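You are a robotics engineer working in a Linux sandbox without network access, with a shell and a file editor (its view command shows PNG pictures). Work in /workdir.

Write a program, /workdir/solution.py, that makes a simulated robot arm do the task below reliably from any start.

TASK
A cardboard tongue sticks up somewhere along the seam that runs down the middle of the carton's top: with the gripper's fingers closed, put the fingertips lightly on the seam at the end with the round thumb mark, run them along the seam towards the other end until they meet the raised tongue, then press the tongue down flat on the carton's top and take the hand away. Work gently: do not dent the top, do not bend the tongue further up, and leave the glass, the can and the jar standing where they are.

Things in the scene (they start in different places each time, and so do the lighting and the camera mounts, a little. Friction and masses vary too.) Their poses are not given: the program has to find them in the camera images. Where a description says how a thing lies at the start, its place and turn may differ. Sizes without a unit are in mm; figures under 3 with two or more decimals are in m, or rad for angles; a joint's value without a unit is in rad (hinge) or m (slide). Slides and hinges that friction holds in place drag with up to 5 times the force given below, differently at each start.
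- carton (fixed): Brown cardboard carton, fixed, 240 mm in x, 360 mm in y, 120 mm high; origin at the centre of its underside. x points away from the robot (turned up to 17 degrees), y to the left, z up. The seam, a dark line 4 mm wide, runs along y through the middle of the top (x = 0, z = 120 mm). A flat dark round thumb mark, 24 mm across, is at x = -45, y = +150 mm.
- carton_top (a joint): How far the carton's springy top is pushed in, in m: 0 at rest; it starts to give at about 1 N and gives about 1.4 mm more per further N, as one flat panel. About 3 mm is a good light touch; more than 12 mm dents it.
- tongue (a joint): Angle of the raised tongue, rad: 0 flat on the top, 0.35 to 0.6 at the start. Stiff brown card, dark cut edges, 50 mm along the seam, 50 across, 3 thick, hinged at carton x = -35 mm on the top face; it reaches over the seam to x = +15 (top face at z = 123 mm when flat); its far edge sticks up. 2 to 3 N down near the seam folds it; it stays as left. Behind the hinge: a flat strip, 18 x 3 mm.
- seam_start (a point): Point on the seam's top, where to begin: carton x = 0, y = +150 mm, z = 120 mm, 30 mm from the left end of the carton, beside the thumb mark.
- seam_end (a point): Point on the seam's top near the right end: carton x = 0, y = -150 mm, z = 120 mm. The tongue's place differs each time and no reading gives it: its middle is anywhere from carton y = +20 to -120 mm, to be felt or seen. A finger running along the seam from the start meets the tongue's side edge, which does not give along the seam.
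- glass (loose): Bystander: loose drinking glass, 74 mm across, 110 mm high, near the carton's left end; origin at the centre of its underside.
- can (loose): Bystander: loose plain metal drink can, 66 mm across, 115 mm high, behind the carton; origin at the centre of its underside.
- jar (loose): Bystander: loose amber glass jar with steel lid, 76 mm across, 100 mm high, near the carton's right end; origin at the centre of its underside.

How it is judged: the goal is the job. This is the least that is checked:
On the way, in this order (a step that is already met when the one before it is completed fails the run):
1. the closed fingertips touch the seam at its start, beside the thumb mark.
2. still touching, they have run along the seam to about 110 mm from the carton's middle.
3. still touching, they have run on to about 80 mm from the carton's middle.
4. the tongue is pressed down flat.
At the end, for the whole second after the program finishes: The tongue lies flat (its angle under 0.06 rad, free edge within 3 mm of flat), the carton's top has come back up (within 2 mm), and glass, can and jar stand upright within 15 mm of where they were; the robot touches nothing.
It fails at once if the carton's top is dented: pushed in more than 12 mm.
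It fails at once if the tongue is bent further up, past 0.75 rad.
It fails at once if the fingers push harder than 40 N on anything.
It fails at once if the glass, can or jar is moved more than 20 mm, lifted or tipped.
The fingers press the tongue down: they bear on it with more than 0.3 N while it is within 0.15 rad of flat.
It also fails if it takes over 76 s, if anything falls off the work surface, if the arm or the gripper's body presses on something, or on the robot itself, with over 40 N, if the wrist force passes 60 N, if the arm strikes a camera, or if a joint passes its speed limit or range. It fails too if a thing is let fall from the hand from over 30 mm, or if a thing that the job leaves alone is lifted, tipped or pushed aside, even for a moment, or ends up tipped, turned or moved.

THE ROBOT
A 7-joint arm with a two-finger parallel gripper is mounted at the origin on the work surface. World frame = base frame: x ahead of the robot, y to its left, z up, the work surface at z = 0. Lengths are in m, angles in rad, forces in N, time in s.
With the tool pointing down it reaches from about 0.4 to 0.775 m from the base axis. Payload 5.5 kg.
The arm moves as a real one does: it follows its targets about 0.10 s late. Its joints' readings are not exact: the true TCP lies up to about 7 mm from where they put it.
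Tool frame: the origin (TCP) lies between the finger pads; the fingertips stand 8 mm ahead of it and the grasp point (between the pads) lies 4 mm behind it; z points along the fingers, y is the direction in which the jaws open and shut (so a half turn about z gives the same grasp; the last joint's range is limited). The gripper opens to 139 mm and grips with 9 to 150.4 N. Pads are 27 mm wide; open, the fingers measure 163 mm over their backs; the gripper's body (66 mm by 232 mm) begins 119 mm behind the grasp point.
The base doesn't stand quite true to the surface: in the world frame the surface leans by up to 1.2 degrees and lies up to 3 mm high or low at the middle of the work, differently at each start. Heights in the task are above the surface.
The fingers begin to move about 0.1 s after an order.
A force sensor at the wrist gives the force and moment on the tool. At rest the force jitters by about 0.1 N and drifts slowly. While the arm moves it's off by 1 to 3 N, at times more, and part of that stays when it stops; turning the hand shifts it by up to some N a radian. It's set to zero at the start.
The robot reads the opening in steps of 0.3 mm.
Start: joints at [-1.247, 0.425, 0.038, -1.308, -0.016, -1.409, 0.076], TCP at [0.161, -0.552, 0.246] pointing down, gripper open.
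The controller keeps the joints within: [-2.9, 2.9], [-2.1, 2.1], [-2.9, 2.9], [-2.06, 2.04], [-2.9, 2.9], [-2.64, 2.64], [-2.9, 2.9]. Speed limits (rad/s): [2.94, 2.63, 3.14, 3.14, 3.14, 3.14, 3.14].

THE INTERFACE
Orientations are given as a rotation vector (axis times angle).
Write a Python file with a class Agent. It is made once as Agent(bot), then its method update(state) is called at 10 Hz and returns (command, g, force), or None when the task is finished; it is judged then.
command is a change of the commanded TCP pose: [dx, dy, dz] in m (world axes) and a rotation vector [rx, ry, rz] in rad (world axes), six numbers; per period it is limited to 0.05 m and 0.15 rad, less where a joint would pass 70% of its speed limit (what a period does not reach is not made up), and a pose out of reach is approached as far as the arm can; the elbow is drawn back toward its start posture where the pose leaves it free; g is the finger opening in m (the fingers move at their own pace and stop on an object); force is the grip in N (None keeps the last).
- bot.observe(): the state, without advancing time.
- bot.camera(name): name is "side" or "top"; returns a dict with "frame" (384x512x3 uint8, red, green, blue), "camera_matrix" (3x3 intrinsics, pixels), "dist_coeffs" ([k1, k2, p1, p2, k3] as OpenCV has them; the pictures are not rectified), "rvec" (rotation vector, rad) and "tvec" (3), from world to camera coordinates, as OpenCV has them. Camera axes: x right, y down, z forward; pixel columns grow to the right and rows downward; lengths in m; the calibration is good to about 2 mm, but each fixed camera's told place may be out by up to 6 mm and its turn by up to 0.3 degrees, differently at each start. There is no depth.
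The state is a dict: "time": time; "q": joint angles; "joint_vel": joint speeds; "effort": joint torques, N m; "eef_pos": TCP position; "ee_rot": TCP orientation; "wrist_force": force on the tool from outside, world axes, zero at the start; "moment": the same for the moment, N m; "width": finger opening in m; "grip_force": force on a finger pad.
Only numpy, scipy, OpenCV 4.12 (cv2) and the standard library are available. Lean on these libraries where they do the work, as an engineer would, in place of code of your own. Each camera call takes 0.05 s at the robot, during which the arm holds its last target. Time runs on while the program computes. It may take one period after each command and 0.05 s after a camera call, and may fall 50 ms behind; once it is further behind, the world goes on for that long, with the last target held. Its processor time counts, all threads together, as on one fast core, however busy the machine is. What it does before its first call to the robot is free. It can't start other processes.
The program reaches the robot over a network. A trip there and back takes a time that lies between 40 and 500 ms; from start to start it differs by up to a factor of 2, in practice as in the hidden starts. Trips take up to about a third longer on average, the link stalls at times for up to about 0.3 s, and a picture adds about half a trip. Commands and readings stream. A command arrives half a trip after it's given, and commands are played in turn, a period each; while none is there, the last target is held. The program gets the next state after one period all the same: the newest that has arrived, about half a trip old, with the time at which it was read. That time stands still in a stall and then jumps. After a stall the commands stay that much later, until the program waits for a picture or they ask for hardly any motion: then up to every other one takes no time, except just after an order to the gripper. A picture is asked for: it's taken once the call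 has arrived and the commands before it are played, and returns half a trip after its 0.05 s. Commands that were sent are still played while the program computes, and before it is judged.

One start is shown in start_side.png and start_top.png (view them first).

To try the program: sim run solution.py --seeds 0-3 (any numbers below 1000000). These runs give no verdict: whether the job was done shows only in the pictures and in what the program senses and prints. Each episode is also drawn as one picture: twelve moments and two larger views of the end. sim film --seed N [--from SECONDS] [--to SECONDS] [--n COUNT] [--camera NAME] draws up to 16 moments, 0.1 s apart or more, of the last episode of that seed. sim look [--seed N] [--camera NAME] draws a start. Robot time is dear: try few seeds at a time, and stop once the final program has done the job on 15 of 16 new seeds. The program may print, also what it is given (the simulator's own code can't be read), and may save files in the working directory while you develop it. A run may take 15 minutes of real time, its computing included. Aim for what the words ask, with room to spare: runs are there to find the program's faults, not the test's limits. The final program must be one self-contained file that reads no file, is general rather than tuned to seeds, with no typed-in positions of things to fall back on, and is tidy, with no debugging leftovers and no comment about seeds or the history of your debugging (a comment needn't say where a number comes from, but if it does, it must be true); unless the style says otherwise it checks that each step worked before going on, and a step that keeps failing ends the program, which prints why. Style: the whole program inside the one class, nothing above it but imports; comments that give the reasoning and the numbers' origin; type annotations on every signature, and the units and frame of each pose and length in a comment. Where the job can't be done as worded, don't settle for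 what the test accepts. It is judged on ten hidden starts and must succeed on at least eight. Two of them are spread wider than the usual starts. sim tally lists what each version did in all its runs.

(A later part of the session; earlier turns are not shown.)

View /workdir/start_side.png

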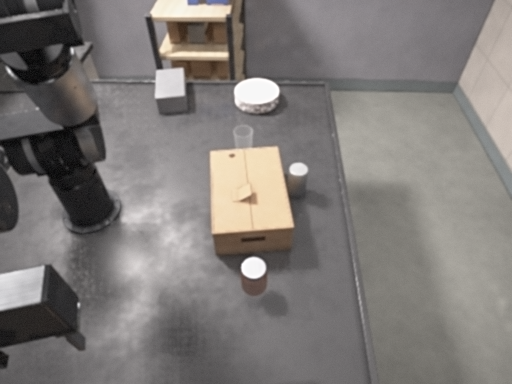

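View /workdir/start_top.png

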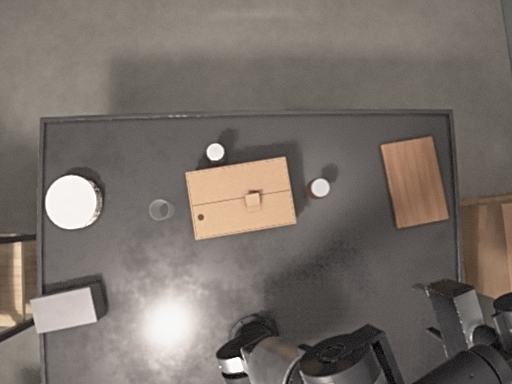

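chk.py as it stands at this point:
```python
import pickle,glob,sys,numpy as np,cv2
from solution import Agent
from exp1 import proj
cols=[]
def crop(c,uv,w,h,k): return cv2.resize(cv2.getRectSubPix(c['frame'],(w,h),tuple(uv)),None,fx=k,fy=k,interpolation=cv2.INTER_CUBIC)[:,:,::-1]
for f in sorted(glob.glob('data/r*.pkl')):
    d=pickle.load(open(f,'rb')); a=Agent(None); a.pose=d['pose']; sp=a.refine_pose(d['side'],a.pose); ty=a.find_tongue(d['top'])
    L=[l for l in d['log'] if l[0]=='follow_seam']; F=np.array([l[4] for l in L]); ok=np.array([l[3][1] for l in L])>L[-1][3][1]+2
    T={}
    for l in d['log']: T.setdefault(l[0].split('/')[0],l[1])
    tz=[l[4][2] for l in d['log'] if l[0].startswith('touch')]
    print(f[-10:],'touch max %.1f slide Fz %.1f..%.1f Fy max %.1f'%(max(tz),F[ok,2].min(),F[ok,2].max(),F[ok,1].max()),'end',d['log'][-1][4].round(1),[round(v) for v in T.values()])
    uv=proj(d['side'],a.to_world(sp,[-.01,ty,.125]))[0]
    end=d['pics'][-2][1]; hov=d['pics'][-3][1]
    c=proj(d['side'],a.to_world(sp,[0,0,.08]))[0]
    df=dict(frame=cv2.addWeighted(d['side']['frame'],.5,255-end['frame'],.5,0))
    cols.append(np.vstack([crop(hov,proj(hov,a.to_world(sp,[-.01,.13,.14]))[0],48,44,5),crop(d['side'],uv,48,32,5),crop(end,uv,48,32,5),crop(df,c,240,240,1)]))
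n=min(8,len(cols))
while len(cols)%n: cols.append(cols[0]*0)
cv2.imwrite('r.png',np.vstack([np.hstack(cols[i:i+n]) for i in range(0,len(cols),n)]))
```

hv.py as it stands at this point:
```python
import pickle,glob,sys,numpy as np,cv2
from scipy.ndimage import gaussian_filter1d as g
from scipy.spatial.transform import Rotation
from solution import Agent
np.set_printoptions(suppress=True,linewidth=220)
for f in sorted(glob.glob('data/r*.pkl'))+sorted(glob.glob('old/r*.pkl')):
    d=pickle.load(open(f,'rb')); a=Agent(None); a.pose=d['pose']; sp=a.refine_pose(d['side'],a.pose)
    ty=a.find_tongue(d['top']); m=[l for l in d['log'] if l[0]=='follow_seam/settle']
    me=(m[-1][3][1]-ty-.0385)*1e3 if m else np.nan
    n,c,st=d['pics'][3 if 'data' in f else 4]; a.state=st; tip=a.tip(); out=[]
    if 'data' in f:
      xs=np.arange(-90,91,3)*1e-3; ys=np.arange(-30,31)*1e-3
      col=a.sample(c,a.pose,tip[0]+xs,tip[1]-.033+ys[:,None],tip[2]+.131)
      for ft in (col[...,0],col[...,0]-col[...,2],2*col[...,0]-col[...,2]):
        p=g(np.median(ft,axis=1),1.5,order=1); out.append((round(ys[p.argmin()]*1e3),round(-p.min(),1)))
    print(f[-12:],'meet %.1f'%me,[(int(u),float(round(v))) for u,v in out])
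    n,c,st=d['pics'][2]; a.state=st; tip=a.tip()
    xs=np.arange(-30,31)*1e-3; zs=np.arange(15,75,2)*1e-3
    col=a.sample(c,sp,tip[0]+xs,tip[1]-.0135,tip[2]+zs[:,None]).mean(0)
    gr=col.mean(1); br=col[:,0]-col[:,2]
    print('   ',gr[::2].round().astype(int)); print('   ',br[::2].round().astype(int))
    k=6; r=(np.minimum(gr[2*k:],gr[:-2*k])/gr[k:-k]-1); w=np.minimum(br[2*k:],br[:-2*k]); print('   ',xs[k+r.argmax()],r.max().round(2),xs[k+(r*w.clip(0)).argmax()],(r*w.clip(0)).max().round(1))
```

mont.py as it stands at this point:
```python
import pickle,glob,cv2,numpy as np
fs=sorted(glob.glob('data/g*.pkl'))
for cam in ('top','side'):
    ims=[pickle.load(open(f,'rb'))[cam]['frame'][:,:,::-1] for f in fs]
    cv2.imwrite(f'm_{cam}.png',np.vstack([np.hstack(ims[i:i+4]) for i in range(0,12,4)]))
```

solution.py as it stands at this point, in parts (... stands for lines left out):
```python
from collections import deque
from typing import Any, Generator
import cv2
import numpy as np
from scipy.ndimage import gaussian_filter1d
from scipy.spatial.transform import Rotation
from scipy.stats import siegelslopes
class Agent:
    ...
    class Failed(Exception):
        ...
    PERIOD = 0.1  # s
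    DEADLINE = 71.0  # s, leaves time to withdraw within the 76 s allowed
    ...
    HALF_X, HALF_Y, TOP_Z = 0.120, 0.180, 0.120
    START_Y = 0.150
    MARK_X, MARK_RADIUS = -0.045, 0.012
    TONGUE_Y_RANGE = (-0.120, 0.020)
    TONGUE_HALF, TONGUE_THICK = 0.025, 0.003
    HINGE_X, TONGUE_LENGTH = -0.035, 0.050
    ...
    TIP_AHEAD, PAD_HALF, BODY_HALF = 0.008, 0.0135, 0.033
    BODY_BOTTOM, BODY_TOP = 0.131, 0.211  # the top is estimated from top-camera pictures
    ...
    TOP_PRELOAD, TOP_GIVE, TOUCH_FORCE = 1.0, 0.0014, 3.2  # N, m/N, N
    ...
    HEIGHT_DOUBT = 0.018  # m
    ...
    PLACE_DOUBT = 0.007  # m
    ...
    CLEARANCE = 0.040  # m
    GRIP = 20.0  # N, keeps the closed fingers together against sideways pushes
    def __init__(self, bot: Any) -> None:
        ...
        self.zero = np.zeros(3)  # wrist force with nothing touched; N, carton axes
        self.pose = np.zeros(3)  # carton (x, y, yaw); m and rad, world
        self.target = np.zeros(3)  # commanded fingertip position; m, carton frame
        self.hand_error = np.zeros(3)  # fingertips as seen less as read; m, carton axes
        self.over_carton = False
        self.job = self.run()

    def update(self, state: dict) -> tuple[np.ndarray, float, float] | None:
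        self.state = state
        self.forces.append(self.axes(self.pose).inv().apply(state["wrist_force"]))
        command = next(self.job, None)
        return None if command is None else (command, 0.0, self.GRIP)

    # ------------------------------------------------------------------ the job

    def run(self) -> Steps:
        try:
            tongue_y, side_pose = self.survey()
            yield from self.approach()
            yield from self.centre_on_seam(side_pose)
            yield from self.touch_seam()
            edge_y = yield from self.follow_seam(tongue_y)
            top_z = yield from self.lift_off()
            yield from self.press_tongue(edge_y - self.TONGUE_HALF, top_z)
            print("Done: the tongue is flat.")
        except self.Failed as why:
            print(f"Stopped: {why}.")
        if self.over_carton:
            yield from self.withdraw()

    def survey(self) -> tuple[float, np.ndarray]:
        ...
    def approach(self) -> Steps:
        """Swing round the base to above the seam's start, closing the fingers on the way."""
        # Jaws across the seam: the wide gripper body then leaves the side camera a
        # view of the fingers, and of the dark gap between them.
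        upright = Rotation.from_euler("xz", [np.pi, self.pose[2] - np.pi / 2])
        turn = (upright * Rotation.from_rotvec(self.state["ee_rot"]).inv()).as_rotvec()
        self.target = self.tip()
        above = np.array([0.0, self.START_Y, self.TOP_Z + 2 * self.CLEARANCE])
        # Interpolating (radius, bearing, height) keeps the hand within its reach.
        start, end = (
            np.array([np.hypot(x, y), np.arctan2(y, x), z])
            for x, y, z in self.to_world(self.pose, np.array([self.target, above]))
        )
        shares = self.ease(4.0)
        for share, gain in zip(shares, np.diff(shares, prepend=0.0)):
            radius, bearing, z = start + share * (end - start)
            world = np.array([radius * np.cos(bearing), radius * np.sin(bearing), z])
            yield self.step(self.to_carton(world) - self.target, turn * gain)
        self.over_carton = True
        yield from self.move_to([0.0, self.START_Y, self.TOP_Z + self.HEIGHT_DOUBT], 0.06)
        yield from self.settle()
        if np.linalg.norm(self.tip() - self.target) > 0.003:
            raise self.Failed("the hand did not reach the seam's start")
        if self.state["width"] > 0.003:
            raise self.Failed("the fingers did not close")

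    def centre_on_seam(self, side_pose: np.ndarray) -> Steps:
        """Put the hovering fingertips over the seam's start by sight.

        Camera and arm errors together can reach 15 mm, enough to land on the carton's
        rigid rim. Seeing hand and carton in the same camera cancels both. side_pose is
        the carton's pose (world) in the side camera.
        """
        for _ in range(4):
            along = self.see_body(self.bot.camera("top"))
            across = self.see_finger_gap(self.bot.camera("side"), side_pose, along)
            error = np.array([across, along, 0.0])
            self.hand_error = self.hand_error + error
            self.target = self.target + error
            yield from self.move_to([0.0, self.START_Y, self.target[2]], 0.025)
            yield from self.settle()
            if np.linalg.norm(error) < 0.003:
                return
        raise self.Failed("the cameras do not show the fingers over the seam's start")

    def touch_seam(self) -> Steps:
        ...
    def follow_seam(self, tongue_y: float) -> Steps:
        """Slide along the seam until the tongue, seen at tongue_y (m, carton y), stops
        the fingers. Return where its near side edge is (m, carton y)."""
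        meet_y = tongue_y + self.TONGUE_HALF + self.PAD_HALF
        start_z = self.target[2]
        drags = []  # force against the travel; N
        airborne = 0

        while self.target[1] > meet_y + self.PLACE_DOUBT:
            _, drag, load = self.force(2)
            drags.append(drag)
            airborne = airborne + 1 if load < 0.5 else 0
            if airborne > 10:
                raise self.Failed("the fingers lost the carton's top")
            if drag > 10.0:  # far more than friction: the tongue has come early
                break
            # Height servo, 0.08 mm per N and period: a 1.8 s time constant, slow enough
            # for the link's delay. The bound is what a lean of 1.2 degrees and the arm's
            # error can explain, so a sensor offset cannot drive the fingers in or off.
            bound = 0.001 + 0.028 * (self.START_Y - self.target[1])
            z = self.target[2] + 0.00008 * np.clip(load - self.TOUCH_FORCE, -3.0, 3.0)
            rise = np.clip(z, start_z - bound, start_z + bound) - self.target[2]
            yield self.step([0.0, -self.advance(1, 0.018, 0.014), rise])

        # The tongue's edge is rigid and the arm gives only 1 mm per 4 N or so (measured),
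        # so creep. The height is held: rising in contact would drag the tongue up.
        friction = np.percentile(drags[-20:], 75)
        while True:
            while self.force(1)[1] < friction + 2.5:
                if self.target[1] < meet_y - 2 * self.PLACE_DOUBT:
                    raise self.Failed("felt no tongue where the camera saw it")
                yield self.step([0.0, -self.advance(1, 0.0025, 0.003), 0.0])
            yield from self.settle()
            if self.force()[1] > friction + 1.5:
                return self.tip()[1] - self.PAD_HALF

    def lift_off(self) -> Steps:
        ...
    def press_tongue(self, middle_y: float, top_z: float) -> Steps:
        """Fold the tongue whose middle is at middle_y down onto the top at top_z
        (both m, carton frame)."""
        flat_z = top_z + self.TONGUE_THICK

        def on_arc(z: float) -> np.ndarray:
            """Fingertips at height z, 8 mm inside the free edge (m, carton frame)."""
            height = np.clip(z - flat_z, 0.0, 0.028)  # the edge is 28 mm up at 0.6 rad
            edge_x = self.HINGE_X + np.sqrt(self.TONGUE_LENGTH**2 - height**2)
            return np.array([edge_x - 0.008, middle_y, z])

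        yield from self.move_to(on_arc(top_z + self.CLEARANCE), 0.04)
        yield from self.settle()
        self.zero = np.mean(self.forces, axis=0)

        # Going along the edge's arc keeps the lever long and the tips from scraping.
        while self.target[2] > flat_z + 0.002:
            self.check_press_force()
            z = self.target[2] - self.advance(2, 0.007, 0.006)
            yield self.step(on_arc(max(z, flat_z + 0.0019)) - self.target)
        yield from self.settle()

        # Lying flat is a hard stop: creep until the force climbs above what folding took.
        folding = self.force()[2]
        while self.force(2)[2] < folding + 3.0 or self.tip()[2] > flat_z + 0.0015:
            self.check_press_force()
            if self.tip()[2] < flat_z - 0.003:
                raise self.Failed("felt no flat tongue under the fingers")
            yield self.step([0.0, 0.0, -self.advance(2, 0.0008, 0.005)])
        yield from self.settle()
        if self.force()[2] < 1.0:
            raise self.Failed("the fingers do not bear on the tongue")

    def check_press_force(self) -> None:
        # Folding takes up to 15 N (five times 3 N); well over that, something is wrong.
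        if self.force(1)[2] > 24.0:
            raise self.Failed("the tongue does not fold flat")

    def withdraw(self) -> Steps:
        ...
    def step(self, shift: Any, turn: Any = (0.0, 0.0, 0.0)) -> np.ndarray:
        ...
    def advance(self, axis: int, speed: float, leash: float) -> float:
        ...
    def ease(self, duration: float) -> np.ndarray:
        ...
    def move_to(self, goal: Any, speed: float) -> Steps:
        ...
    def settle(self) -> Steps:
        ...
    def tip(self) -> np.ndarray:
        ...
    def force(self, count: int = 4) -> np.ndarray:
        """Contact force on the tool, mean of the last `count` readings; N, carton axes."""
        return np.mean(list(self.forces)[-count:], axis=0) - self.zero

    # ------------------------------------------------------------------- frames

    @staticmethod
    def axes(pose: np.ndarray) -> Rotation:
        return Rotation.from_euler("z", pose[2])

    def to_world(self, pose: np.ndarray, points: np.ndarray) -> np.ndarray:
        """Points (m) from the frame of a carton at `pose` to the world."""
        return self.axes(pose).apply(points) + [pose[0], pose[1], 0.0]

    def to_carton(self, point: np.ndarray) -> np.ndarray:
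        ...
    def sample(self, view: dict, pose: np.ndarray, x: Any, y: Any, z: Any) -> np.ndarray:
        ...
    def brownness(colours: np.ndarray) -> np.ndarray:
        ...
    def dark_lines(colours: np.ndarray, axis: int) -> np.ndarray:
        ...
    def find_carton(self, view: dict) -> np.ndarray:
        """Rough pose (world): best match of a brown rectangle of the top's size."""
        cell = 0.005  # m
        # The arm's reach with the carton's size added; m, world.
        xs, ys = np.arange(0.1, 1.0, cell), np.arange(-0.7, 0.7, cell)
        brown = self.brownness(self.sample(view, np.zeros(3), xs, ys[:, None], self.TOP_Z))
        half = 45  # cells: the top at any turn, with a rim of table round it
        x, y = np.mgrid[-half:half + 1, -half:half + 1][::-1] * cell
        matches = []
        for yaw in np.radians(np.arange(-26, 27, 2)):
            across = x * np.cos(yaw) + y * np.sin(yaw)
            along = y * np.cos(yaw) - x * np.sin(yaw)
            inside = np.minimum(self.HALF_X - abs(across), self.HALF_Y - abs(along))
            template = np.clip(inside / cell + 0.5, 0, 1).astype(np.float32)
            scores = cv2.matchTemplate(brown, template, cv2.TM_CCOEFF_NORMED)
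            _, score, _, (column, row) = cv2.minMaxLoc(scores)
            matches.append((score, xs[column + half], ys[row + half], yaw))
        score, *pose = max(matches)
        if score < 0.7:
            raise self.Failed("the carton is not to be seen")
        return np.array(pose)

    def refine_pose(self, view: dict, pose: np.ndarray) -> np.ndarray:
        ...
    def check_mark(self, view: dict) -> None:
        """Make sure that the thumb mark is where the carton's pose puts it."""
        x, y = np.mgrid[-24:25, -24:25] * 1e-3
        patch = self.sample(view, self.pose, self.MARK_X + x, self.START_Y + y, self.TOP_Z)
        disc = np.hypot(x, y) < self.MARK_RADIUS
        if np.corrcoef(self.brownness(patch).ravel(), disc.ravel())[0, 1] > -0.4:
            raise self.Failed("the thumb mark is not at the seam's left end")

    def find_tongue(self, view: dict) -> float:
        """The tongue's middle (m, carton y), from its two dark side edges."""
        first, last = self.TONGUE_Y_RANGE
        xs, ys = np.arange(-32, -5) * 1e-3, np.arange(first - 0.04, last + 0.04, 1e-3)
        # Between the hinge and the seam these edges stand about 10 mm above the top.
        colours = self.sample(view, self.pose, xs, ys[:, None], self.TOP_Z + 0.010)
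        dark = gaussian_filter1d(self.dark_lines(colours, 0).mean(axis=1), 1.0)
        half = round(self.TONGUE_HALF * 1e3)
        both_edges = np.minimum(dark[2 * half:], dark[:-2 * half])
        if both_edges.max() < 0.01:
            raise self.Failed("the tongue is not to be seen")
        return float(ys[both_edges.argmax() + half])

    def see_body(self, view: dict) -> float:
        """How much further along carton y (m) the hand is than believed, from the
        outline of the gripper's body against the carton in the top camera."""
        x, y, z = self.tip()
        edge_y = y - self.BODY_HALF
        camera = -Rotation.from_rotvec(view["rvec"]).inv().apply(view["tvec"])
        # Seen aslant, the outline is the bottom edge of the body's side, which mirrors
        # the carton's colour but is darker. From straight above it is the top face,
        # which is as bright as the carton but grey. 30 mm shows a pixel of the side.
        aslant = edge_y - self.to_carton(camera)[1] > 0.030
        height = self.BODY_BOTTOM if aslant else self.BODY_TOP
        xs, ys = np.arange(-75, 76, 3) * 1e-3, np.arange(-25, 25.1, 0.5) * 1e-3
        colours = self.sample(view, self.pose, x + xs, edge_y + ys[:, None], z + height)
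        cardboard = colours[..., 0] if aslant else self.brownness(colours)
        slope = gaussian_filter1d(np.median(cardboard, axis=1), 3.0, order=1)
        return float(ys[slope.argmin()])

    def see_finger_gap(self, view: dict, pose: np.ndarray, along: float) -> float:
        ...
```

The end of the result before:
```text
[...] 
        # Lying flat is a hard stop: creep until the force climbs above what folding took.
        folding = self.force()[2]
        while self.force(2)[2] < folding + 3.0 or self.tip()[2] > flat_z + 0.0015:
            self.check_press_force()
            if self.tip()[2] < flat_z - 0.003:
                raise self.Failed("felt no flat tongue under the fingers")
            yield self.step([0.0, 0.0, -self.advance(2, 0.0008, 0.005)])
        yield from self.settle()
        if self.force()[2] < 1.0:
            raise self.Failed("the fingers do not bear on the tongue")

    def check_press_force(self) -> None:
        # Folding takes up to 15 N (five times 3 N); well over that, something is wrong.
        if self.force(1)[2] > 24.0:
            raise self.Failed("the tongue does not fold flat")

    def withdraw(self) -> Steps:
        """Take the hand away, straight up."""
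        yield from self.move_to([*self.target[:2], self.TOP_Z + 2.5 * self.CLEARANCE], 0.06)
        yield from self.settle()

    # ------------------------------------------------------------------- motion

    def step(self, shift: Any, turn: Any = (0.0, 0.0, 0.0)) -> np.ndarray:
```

```bash
cd /workdir; sed -i "s/l\[0\]=='follow_seam'/l[0]=='follow_seam\/follow_seam'/" chk.py; python3 chk.py
cat solution.py > t.py; cat >> t.py <<'E'

import pickle
_B=Agent
class Agent(_B):
    def run(self):
        ty,sp=self.survey(); yield from self.approach(); out=[]
        yield from self.move_to([0,.15,.165],.05)
        for y in (.15,.12,.09,.06):
            yield from self.move_to([0,y,.165],.05); yield from self.settle()
            v=self.bot.camera('top'); out.append((v,self.state,self.pose)); print(y,self.see_body(v))
        pickle.dump(out,open('data/far.pkl','wb'))
E
sim run t.py --seeds 0 | grep -v drawn
python3 - <<'E'
import pickle,cv2,numpy as np
o=pickle.load(open('/workdir/data/far.pkl','rb'))
cv2.imwrite('/workdir/r2.png',np.hstack([cv2.resize(v['frame'][150:300,200:350,::-1],None,fx=3,fy=3,interpolation=cv2.INTER_CUBIC) for v,_,_ in o]))
E
```

View /workdir/r.png

View /workdir/r2.png

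```text
seed 0: ran (16.87 s, 0.1 s of it while the program computed)
  peaks (forces smoothed over 0.04 s; joint_speed as a share of its limit): {'wrist_N': 1.71, 'joint_speed': 0.24}
  printed:
    0.15 0.006500000000000001
    0.12 0.006
    0.09 0.004
    0.06 -0.0025
1 run
Traceback (most recent call last):
  File "/workdir/chk.py", line 12, in <module>
    print(f[-10:],'touch max %.1f slide Fz %.1f..%.1f Fy max %.1f'%(max(tz),F[ok,2].min(),F[ok,2].max(),F[ok,1].max()),'end',d['log'][-1][4].round(1),[round(v) for v in T.values()])
                                                                            ~~~~~~~~~~~^^
ValueError: zero-size array to reduction operation minimum which has no identity
```

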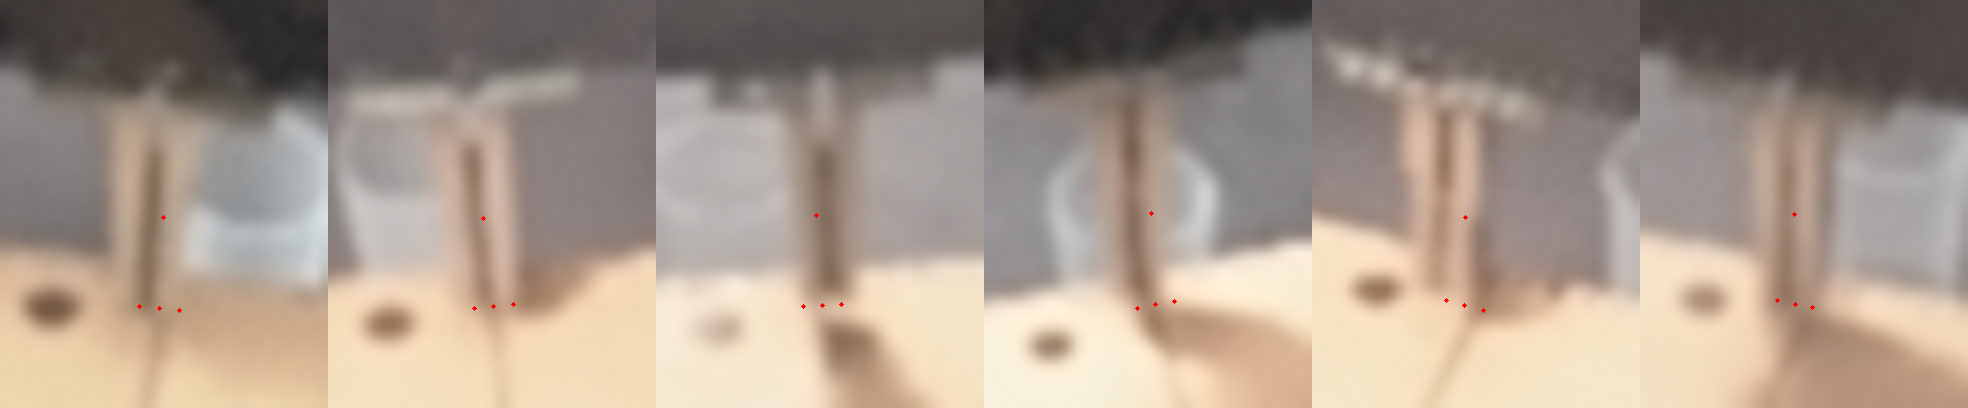

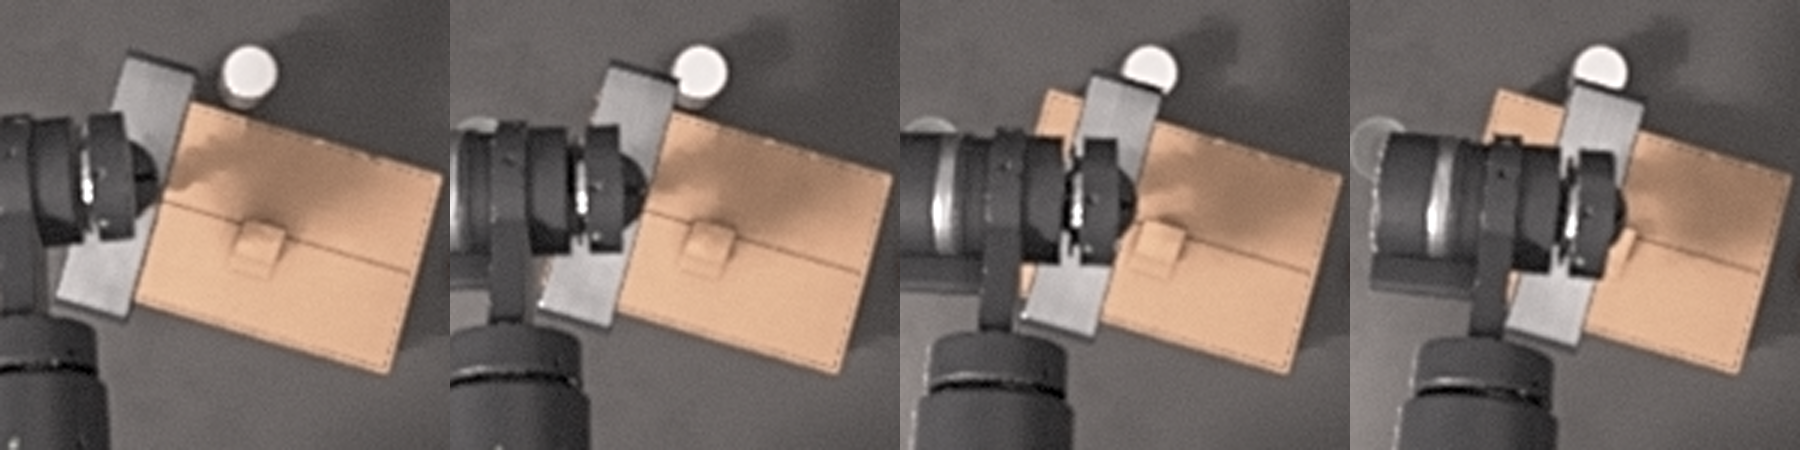

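```bash
cd /workdir; sed -i "s/\[3\]\[1\]+2$/[3][1]+.002/" chk.py; python3 chk.py
cp solution.py prev.py; python3 - <<'E'
s=open('solution.py').read()
def rep(a,b):
    global s
    assert s.count(a)==1,a
    s=s.replace(a,b)
rep('''        xs, ys = np.arange(-75, 76, 3) * 1e-3, np.arange(-25, 25.1, 0.5) * 1e-3
''','''        # The wrist may hide the middle of the edge, so only its outer parts are used.
        xs, ys = np.r_[-90:-44:3, 45:91:3] * 1e-3, np.arange(-25, 25.1, 0.5) * 1e-3
''')
rep("np.median(cardboard, axis=1)","cardboard.mean(axis=1)")
rep('''        self.over_carton = True
''','''        self.over_carton = True
        # The controller drops motion that it cannot make, so go on from where the hand is.
        yield from self.settle()
        self.target = self.tip()
''')
open('solution.py','w').write(s)
E
python3 - <<'E'
import pickle,glob,numpy as np,prev,solution
def both(v,st,pose):
    r=[]
    for m in (prev,solution):
        a=m.Agent(None); a.pose=pose; a.state=st; r.append(round(a.see_body(v)*1e3,1))
    return r
print([both(*o) for o in pickle.load(open('data/far.pkl','rb'))])
for f in sorted(glob.glob('*/r*.pkl')):
    d=pickle.load(open(f,'rb')); P=[p for p in d['pics'][2:-2] if p[0]=='top']
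    m=[l for l in d['log'] if l[0].endswith('follow_seam/settle')]
    if P:
        a=solution.Agent(None); a.pose=d['pose']; a.state=m[-1][5]
        print('contact says %.1f'%(-(a.tip()[1]-a.find_tongue(d['top'])-.0385)*1e3),both(P[0][1],P[0][2],d['pose']))
E
```

View /workdir/r.png

```text
271637.pkl touch max 3.2 slide Fz 2.6..3.7 Fy max 3.1 end [-0.3 -0.4  0. ] [0, 7, 11, 17, 26, 30, 43, 46]
878416.pkl touch max 3.7 slide Fz 2.6..4.0 Fy max 3.1 end [-0.  -0.1 -0.6] [0, 7, 11, 19, 28, 32, 43, 45]
083972.pkl touch max 3.1 slide Fz 2.4..3.7 Fy max 2.7 end [-0.3  0.  -0.3] [0, 7, 12, 20, 33, 37, 49, 51]
797256.pkl touch max 3.5 slide Fz 2.6..3.7 Fy max 2.8 end [-0.1 -0.4  0.2] [0, 7, 11, 18, 32, 36, 48, 50]
805168.pkl touch max 3.6 slide Fz 2.3..3.9 Fy max 3.5 end [ 0.1 -0.4 -0.1] [0, 7, 10, 16, 26, 30, 44, 46]
468302.pkl touch max 3.3 slide Fz 2.5..3.9 Fy max 3.3 end [ 0.3 -0.1 -0.2] [0, 7, 10, 16, 30, 34, 45, 47]
[[6.5, 6.5], [6.0, 6.0], [4.0, 4.5], [-2.5, 2.5]]
contact says 6.4 [6.0, 6.0]
contact says 1.5 [1.5, 1.5]
contact says 0.2 [1.0, 2.0]
contact says 15.6 [13.5, 14.5]
contact says 1.9 [1.0, 2.5]
contact says 3.5 [2.5, 3.0]
contact says 3.2 [2.0, 2.0]
contact says 2.6 [1.5, 1.5]
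contact says 6.2 [6.5, 6.5]
contact says 15.6 [14.0, 14.5]
contact says 1.4 [1.5, 2.0]
contact says 3.8 [3.0, 3.5]
```

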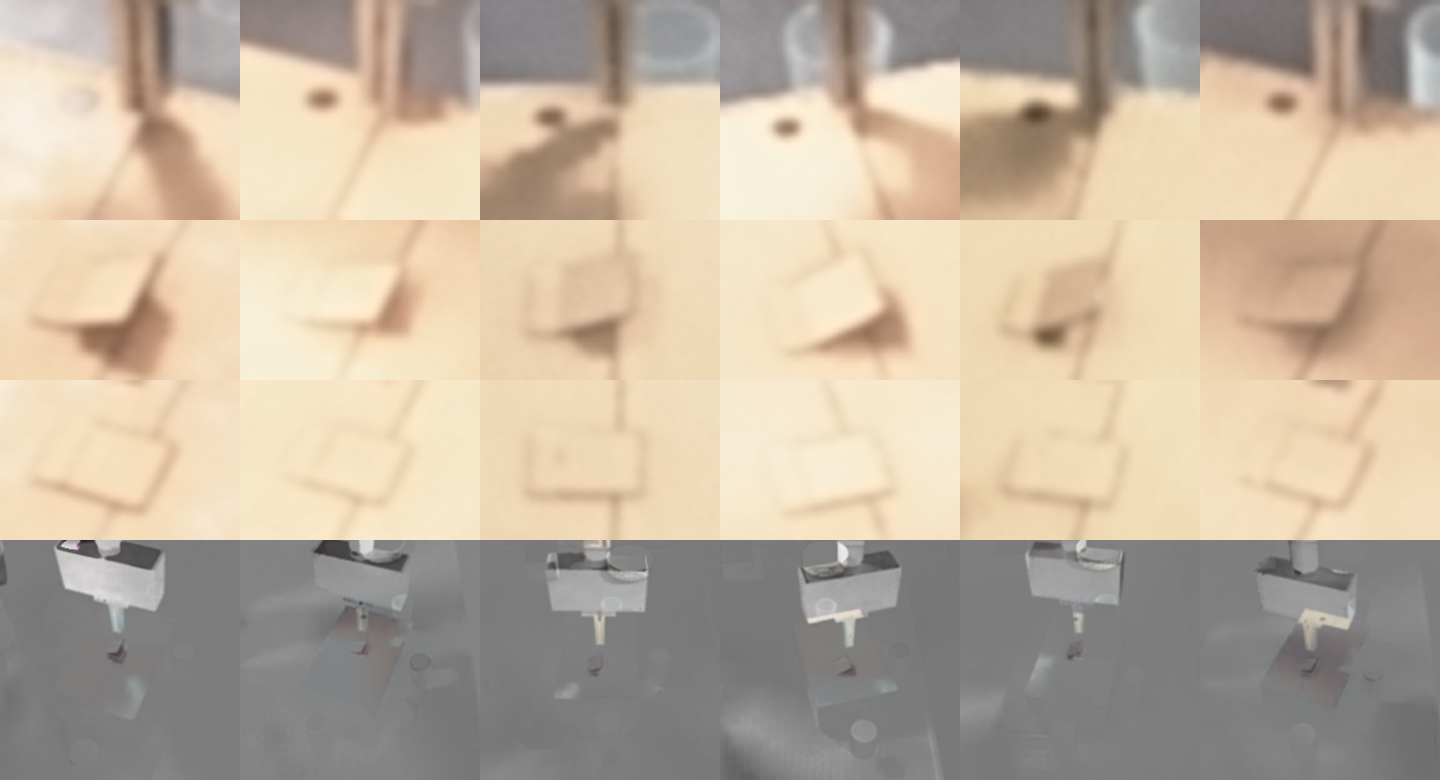

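```bash
cd /workdir; python3 - <<'E'
s=open('solution.py').read()
def rep(a,b):
    global s
    assert s.count(a)==1,a
    s=s.replace(a,b)
rep('''    def update(self, state: dict) -> tuple[np.ndarray, float, float] | None:
''','''    def update(self, state: dict) -> tuple[np.ndarray, float, float] | None:
        """One control period: the job's next command, with the fingers kept closed."""
''')
rep('''    def run(self) -> Steps:
''','''    def run(self) -> Steps:
        """The steps in order. Whatever the outcome, the hand is taken off the carton."""
''')
rep('''            if np.linalg.norm(error) < 0.003:
''','''            if np.linalg.norm(error) < 0.003:  # under a pixel: nothing left to correct
''')
rep('''        start_z = self.target[2]
        drags = []  # force against the travel; N
        airborne = 0

''','''        start_z = self.target[2]  # m, carton frame
        drags = []  # force against the travel; N
        airborne = 0  # periods in a row without load

        # Up to just short of the tongue the seam is clear, so run at 18 mm/s.
''')
rep('''        # so creep. The height is held: rising in contact would drag the tongue up.
''','''        # so creep at 2.5 mm/s. The height is held: rising in contact would drag the tongue
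        # up. A push well over the sliding friction that stays at rest is the tongue.
''')
rep('''        # Going along the edge's arc keeps the lever long and the tips from scraping.
        while self.target[2] > flat_z + 0.002:
            self.check_press_force()
            z = self.target[2] - self.advance(2, 0.007, 0.006)
            yield self.step(on_arc(max(z, flat_z + 0.0019)) - self.target)
''','''        # Going along the edge's arc keeps the lever long and the tips from scraping.
        # Stop 2 mm short of flat: the top's height is known only to about 1 mm.
        z, short_z = self.target[2], flat_z + 0.002
        while z > short_z:
            self.check_press_force()
            z = max(z - self.advance(2, 0.007, 0.006), short_z)
            yield self.step(on_arc(z) - self.target)
''')
rep('''        # Lying flat is a hard stop: creep until the force climbs above what folding took.
''','''        # Lying flat is a hard stop: creep until the force climbs above what folding took,
        # at a height within 1.5 mm of flat (half of what the task allows).
''')
rep('''        # Folding takes up to 15 N (five times 3 N); well over that, something is wrong.
''','''        """Folding takes up to 15 N (five times 3 N); give up well before the 40 N limit."""
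''')
rep('''    def axes(pose: np.ndarray) -> Rotation:
''','''    def axes(pose: np.ndarray) -> Rotation:
        """Rotation from the axes of a carton at `pose` to the world's."""
''')
rep('''        if score < 0.7:
''','''        if score < 0.7:  # a clear view correlates at over 0.9
''')
rep('''        if both_edges.max() < 0.01:
''','''        if both_edges.max() < 0.01:  # the edges measure about 0.04, plain card under 0.01
''')
rep('''        """Make sure that the thumb mark is where the carton's pose puts it."""
''','''        """Make sure that the thumb mark is where the carton's pose puts it: there the
        brownness and a disc of the mark's size correlate at about -0.8."""
''')
open('solution.py','w').write(s)
E
awk 'length>100' solution.py; sim run solution.py --seeds 100-107
```

```text
seed 100: ran (50.59 s, 0.15 s of it while the program computed)
  peaks (forces smoothed over 0.04 s; joint_speed as a share of its limit): {'wrist_N': 15.27, 'joint_speed': 0.28}
  printed:
    Done: the tongue is flat.
seed 101: ran (47.18 s, 0.25 s of it while the program computed)
  peaks (forces smoothed over 0.04 s; joint_speed as a share of its limit): {'wrist_N': 13.07, 'joint_speed': 0.22}
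  printed:
    Done: the tongue is flat.
seed 102: ran (51.33 s, 0.1 s of it while the program computed)
  peaks (forces smoothed over 0.04 s; joint_speed as a share of its limit): {'wrist_N': 9.93, 'joint_speed': 0.23}
  printed:
    Done: the tongue is flat.
seed 103: ran (59.53 s, 0.17 s of it while the program computed)
  peaks (forces smoothed over 0.04 s; joint_speed as a share of its limit): {'wrist_N': 14.6, 'joint_speed': 0.17}
  printed:
    Done: the tongue is flat.
seed 104: ran (49.39 s)
  peaks (forces smoothed over 0.04 s; joint_speed as a share of its limit): {'wrist_N': 10.59, 'joint_speed': 0.25}
  printed:
    Done: the tongue is flat.
seed 105: ran (51.42 s, 0.28 s of it while the program computed)
  peaks (forces smoothed over 0.04 s; joint_speed as a share of its limit): {'wrist_N': 9.09, 'joint_speed': 0.25}
  printed:
    Done: the tongue is flat.
seed 106: ran (57.41 s)
  peaks (forces smoothed over 0.04 s; joint_speed as a share of its limit): {'wrist_N': 13.76, 'joint_speed': 0.2}
  printed:
    Done: the tongue is flat.
seed 107: ran (52.88 s, 0.15 s of it while the program computed)
  peaks (forces smoothed over 0.04 s; joint_speed as a share of its limit): {'wrist_N': 10.96, 'joint_speed': 0.24}
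  printed:
    Done: the tongue is flat.
seed 100 drawn, picture: /workdir/pics/film_37_100.png
seed 101 drawn, picture: /workdir/pics/film_37_101.png
seed 102 drawn, picture: /workdir/pics/film_37_102.png
seed 103 drawn, picture: /workdir/pics/film_37_103.png
seed 104 drawn, picture: /workdir/pics/film_37_104.png
seed 105 drawn, picture: /workdir/pics/film_37_105.png
seed 106 drawn, picture: /workdir/pics/film_37_106.png
seed 107 drawn, picture: /workdir/pics/film_37_107.png
8 run
```

```bash
cd /workdir; sim run solution.py --seeds 108-115 | grep -v drawn; sim tally; python3 - <<'E'
import cv2,glob,numpy as np
t=[]
for s in range(100,116):
    im=cv2.imread(glob.glob(f'pics/film_*_{s}.png')[0])[675:,600:].astype(np.int16)
    m=((im[...,2]-im[...,0]>35)&(im[...,2]>150)).astype(np.uint8); m[:110]=0
    n,l,st,c=cv2.connectedComponentsWithStats(m); k=1+st[1:,4].argmax()
    x=cv2.resize(cv2.getRectSubPix(im.astype(np.uint8),(200,180),tuple(c[k])),None,fx=2.4,fy=2.4,interpolation=cv2.INTER_CUBIC)
    cv2.putText(x,str(s),(5,25),0,.8,(0,255,255),2); t.append(x)
cv2.imwrite('r.png',np.vstack([np.hstack(t[i:i+4]) for i in range(0,16,4)]))
E
```

View /workdir/r.png

View /workdir/pics/film_37_103.png

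```text
seed 108: ran (53.58 s, 0.53 s of it while the program computed)
  peaks (forces smoothed over 0.04 s; joint_speed as a share of its limit): {'wrist_N': 13.17, 'joint_speed': 0.26}
  printed:
    Done: the tongue is flat.
seed 109: ran (51.02 s, 0.27 s of it while the program computed)
  peaks (forces smoothed over 0.04 s; joint_speed as a share of its limit): {'wrist_N': 12.99, 'joint_speed': 0.24}
  printed:
    Done: the tongue is flat.
seed 110: ran (49.65 s, 0.42 s of it while the program computed)
  peaks (forces smoothed over 0.04 s; joint_speed as a share of its limit): {'wrist_N': 11.78, 'joint_speed': 0.25}
  printed:
    Done: the tongue is flat.
seed 111: ran (51.08 s, 0.42 s of it while the program computed)
  peaks (forces smoothed over 0.04 s; joint_speed as a share of its limit): {'wrist_N': 9.86, 'joint_speed': 0.21}
  printed:
    Done: the tongue is flat.
seed 112: ran (51.54 s)
  peaks (forces smoothed over 0.04 s; joint_speed as a share of its limit): {'wrist_N': 14.25, 'joint_speed': 0.26}
  printed:
    Done: the tongue is flat.
seed 113: ran (47.58 s, 0.64 s of it while the program computed)
  peaks (forces smoothed over 0.04 s; joint_speed as a share of its limit): {'wrist_N': 10.64, 'joint_speed': 0.2}
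  printed:
    Done: the tongue is flat.
seed 114: ran (51.43 s, 0.78 s of it while the program computed)
  peaks (forces smoothed over 0.04 s; joint_speed as a share of its limit): {'wrist_N': 12.75, 'joint_speed': 0.22}
  printed:
    Done: the tongue is flat.
seed 115: ran (53.8 s, 0.82 s of it while the program computed)
  peaks (forces smoothed over 0.04 s; joint_speed as a share of its limit): {'wrist_N': 10.93, 'joint_speed': 0.22}
  printed:
    Done: the tongue is flat.
8 run
version 1, grab.py: 12 runs, on seeds 0-11; peak wrist force 0 N, highest fall 0 mm, largest shift of a thing to be left alone 0 mm
version 2, exp1.py: 1 runs, on seeds 0; peak wrist force 28 N, highest fall 0 mm, largest shift of a thing to be left alone 0 mm
version 3, dbg.py: 3 runs, on seeds 0-2; peak wrist force 32 N, highest fall 0 mm, largest shift of a thing to be left alone 0 mm
version 4, dbg.py: 6 runs, on seeds 1,6,8-11; peak wrist force 16 N, highest fall 0 mm, largest shift of a thing to be left alone 0 mm
version 5, dbg.py: 6 runs, on seeds 0-1,3-4,7,11; peak wrist force 15 N, highest fall 0 mm, largest shift of a thing to be left alone 0 mm
version 6, t.py: 1 runs, on seeds 0; peak wrist force 2 N, highest fall 0 mm, largest shift of a thing to be left alone 0 mm
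version 7, solution.py as it stands: 16 runs, on seeds 100-115; peak wrist force 15 N, highest fall 0 mm, largest shift of a thing to be left alone 0 mm
```

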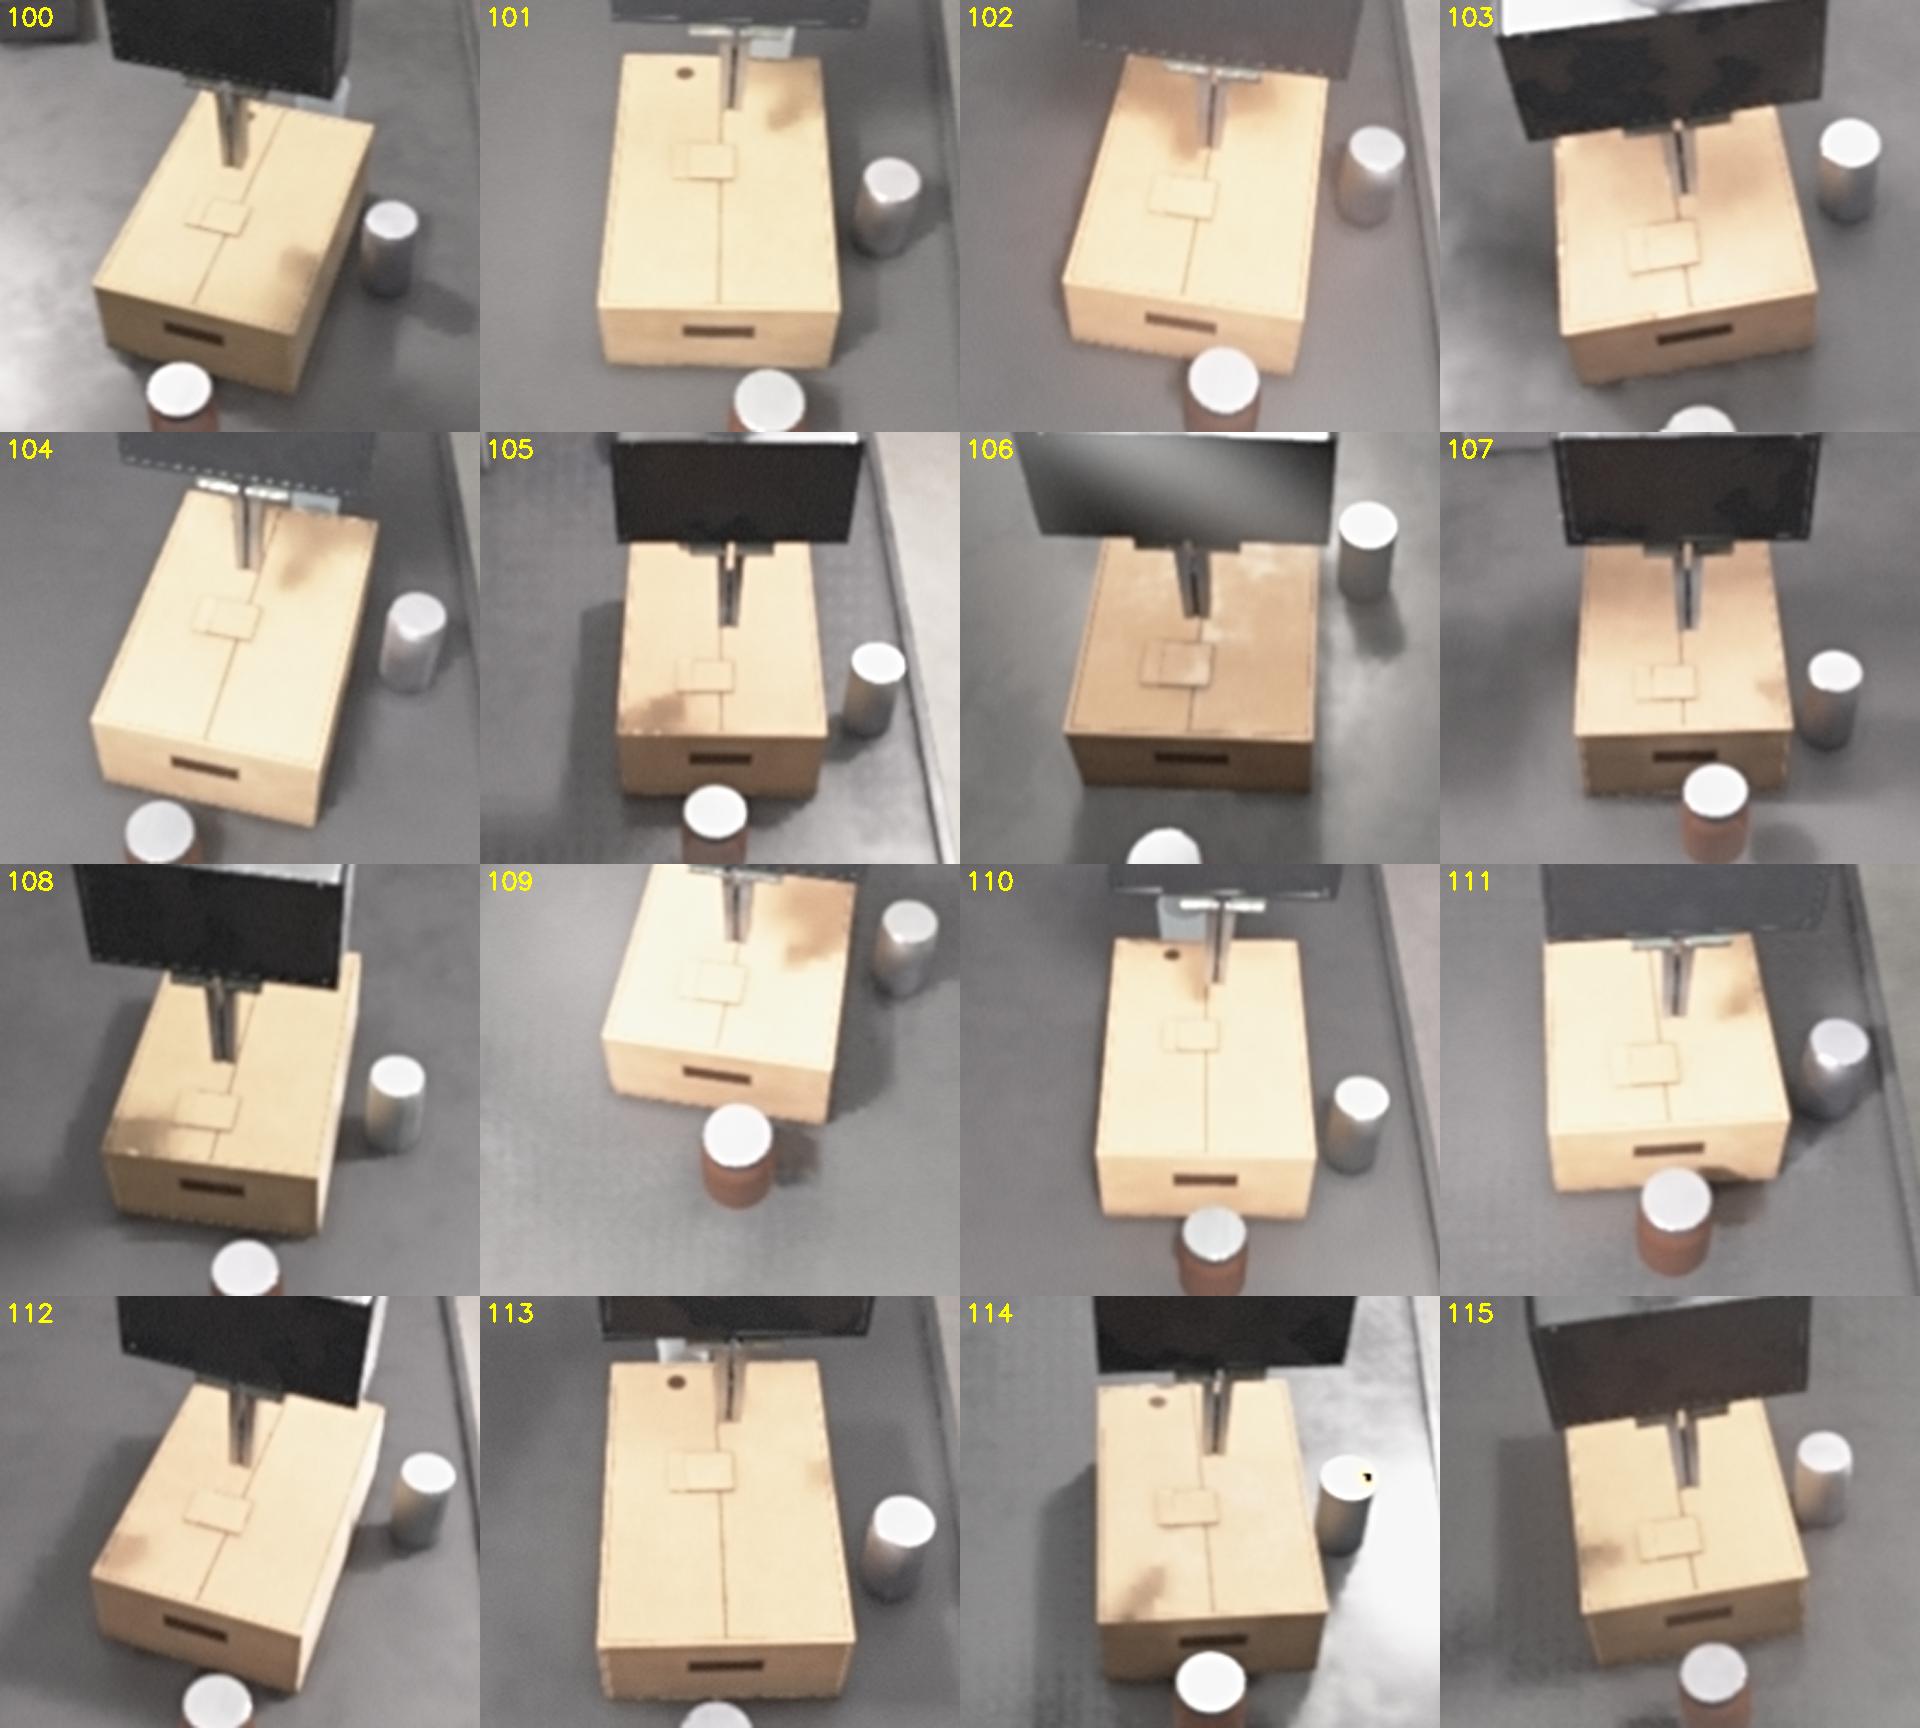

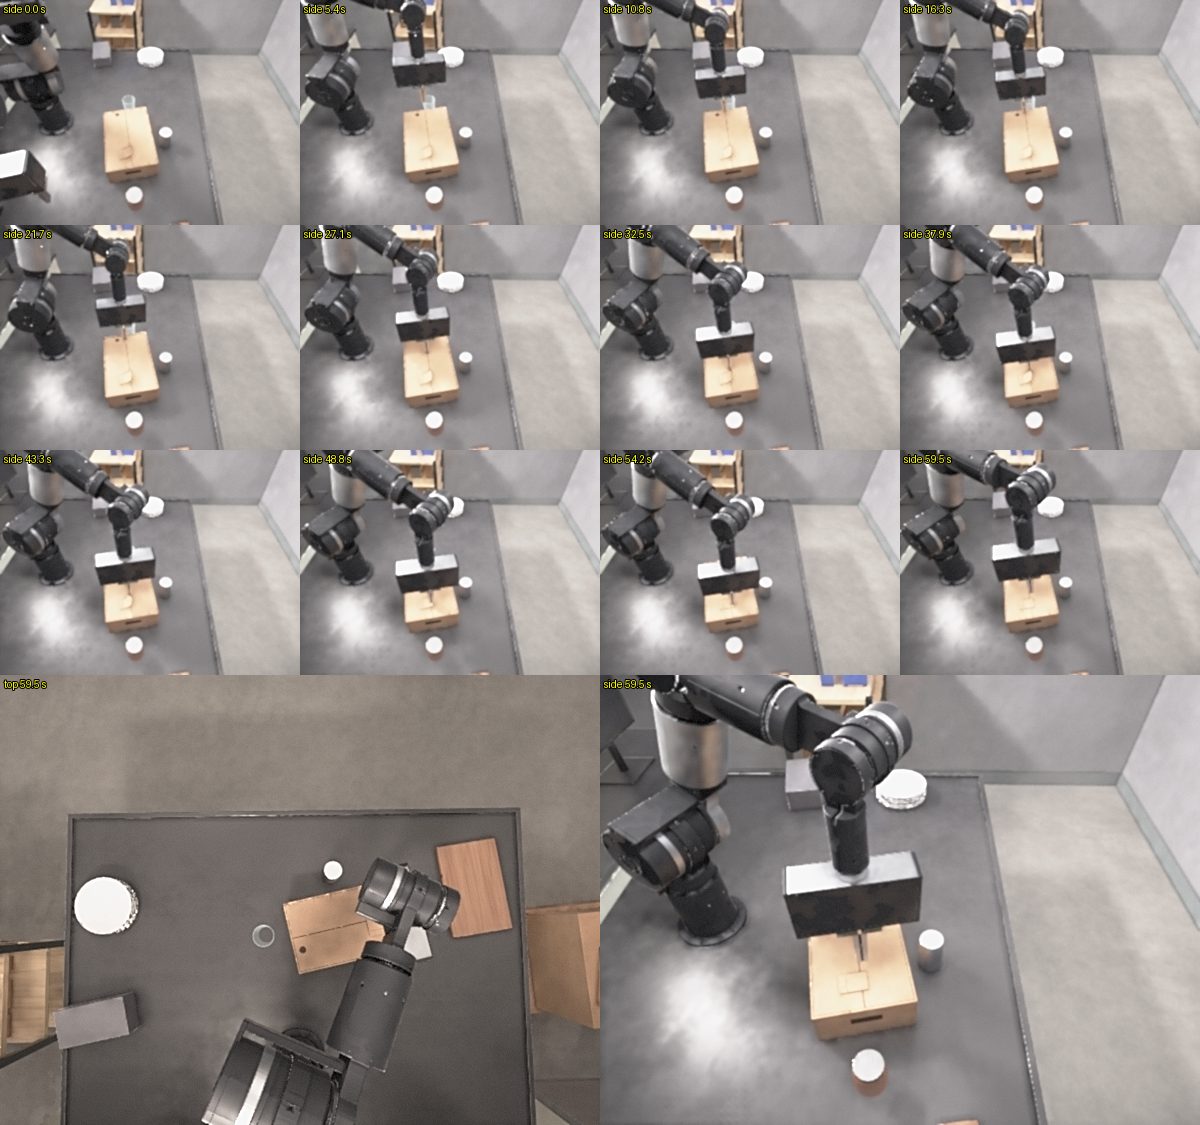

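```bash
cd /workdir; python3 - <<'E'
import pickle,glob
src=open('solution.py').read().replace("        if score < 0.7:","        print(round(score,3),end=' ')\n        if score < 0.7:")
g={}; exec(src,g)
for f in sorted(glob.glob('data/g*.pkl')): g['Agent'](None).find_carton(pickle.load(open(f,'rb'))['top'])
E
echo; grep -n "print\|open(\|seed" solution.py; sim tally | tail -1
```

```text
0.984 0.982 0.982 0.98 0.972 0.986 0.969 0.983 0.975 0.982 0.981 0.978 
82:            print("Done: the tongue is flat.")
84:            print(f"Stopped: {why}.")
version 7, solution.py as it stands: 16 runs, on seeds 100-115; peak wrist force 15 N, highest fall 0 mm, largest shift of a thing to be left alone 0 mm
```

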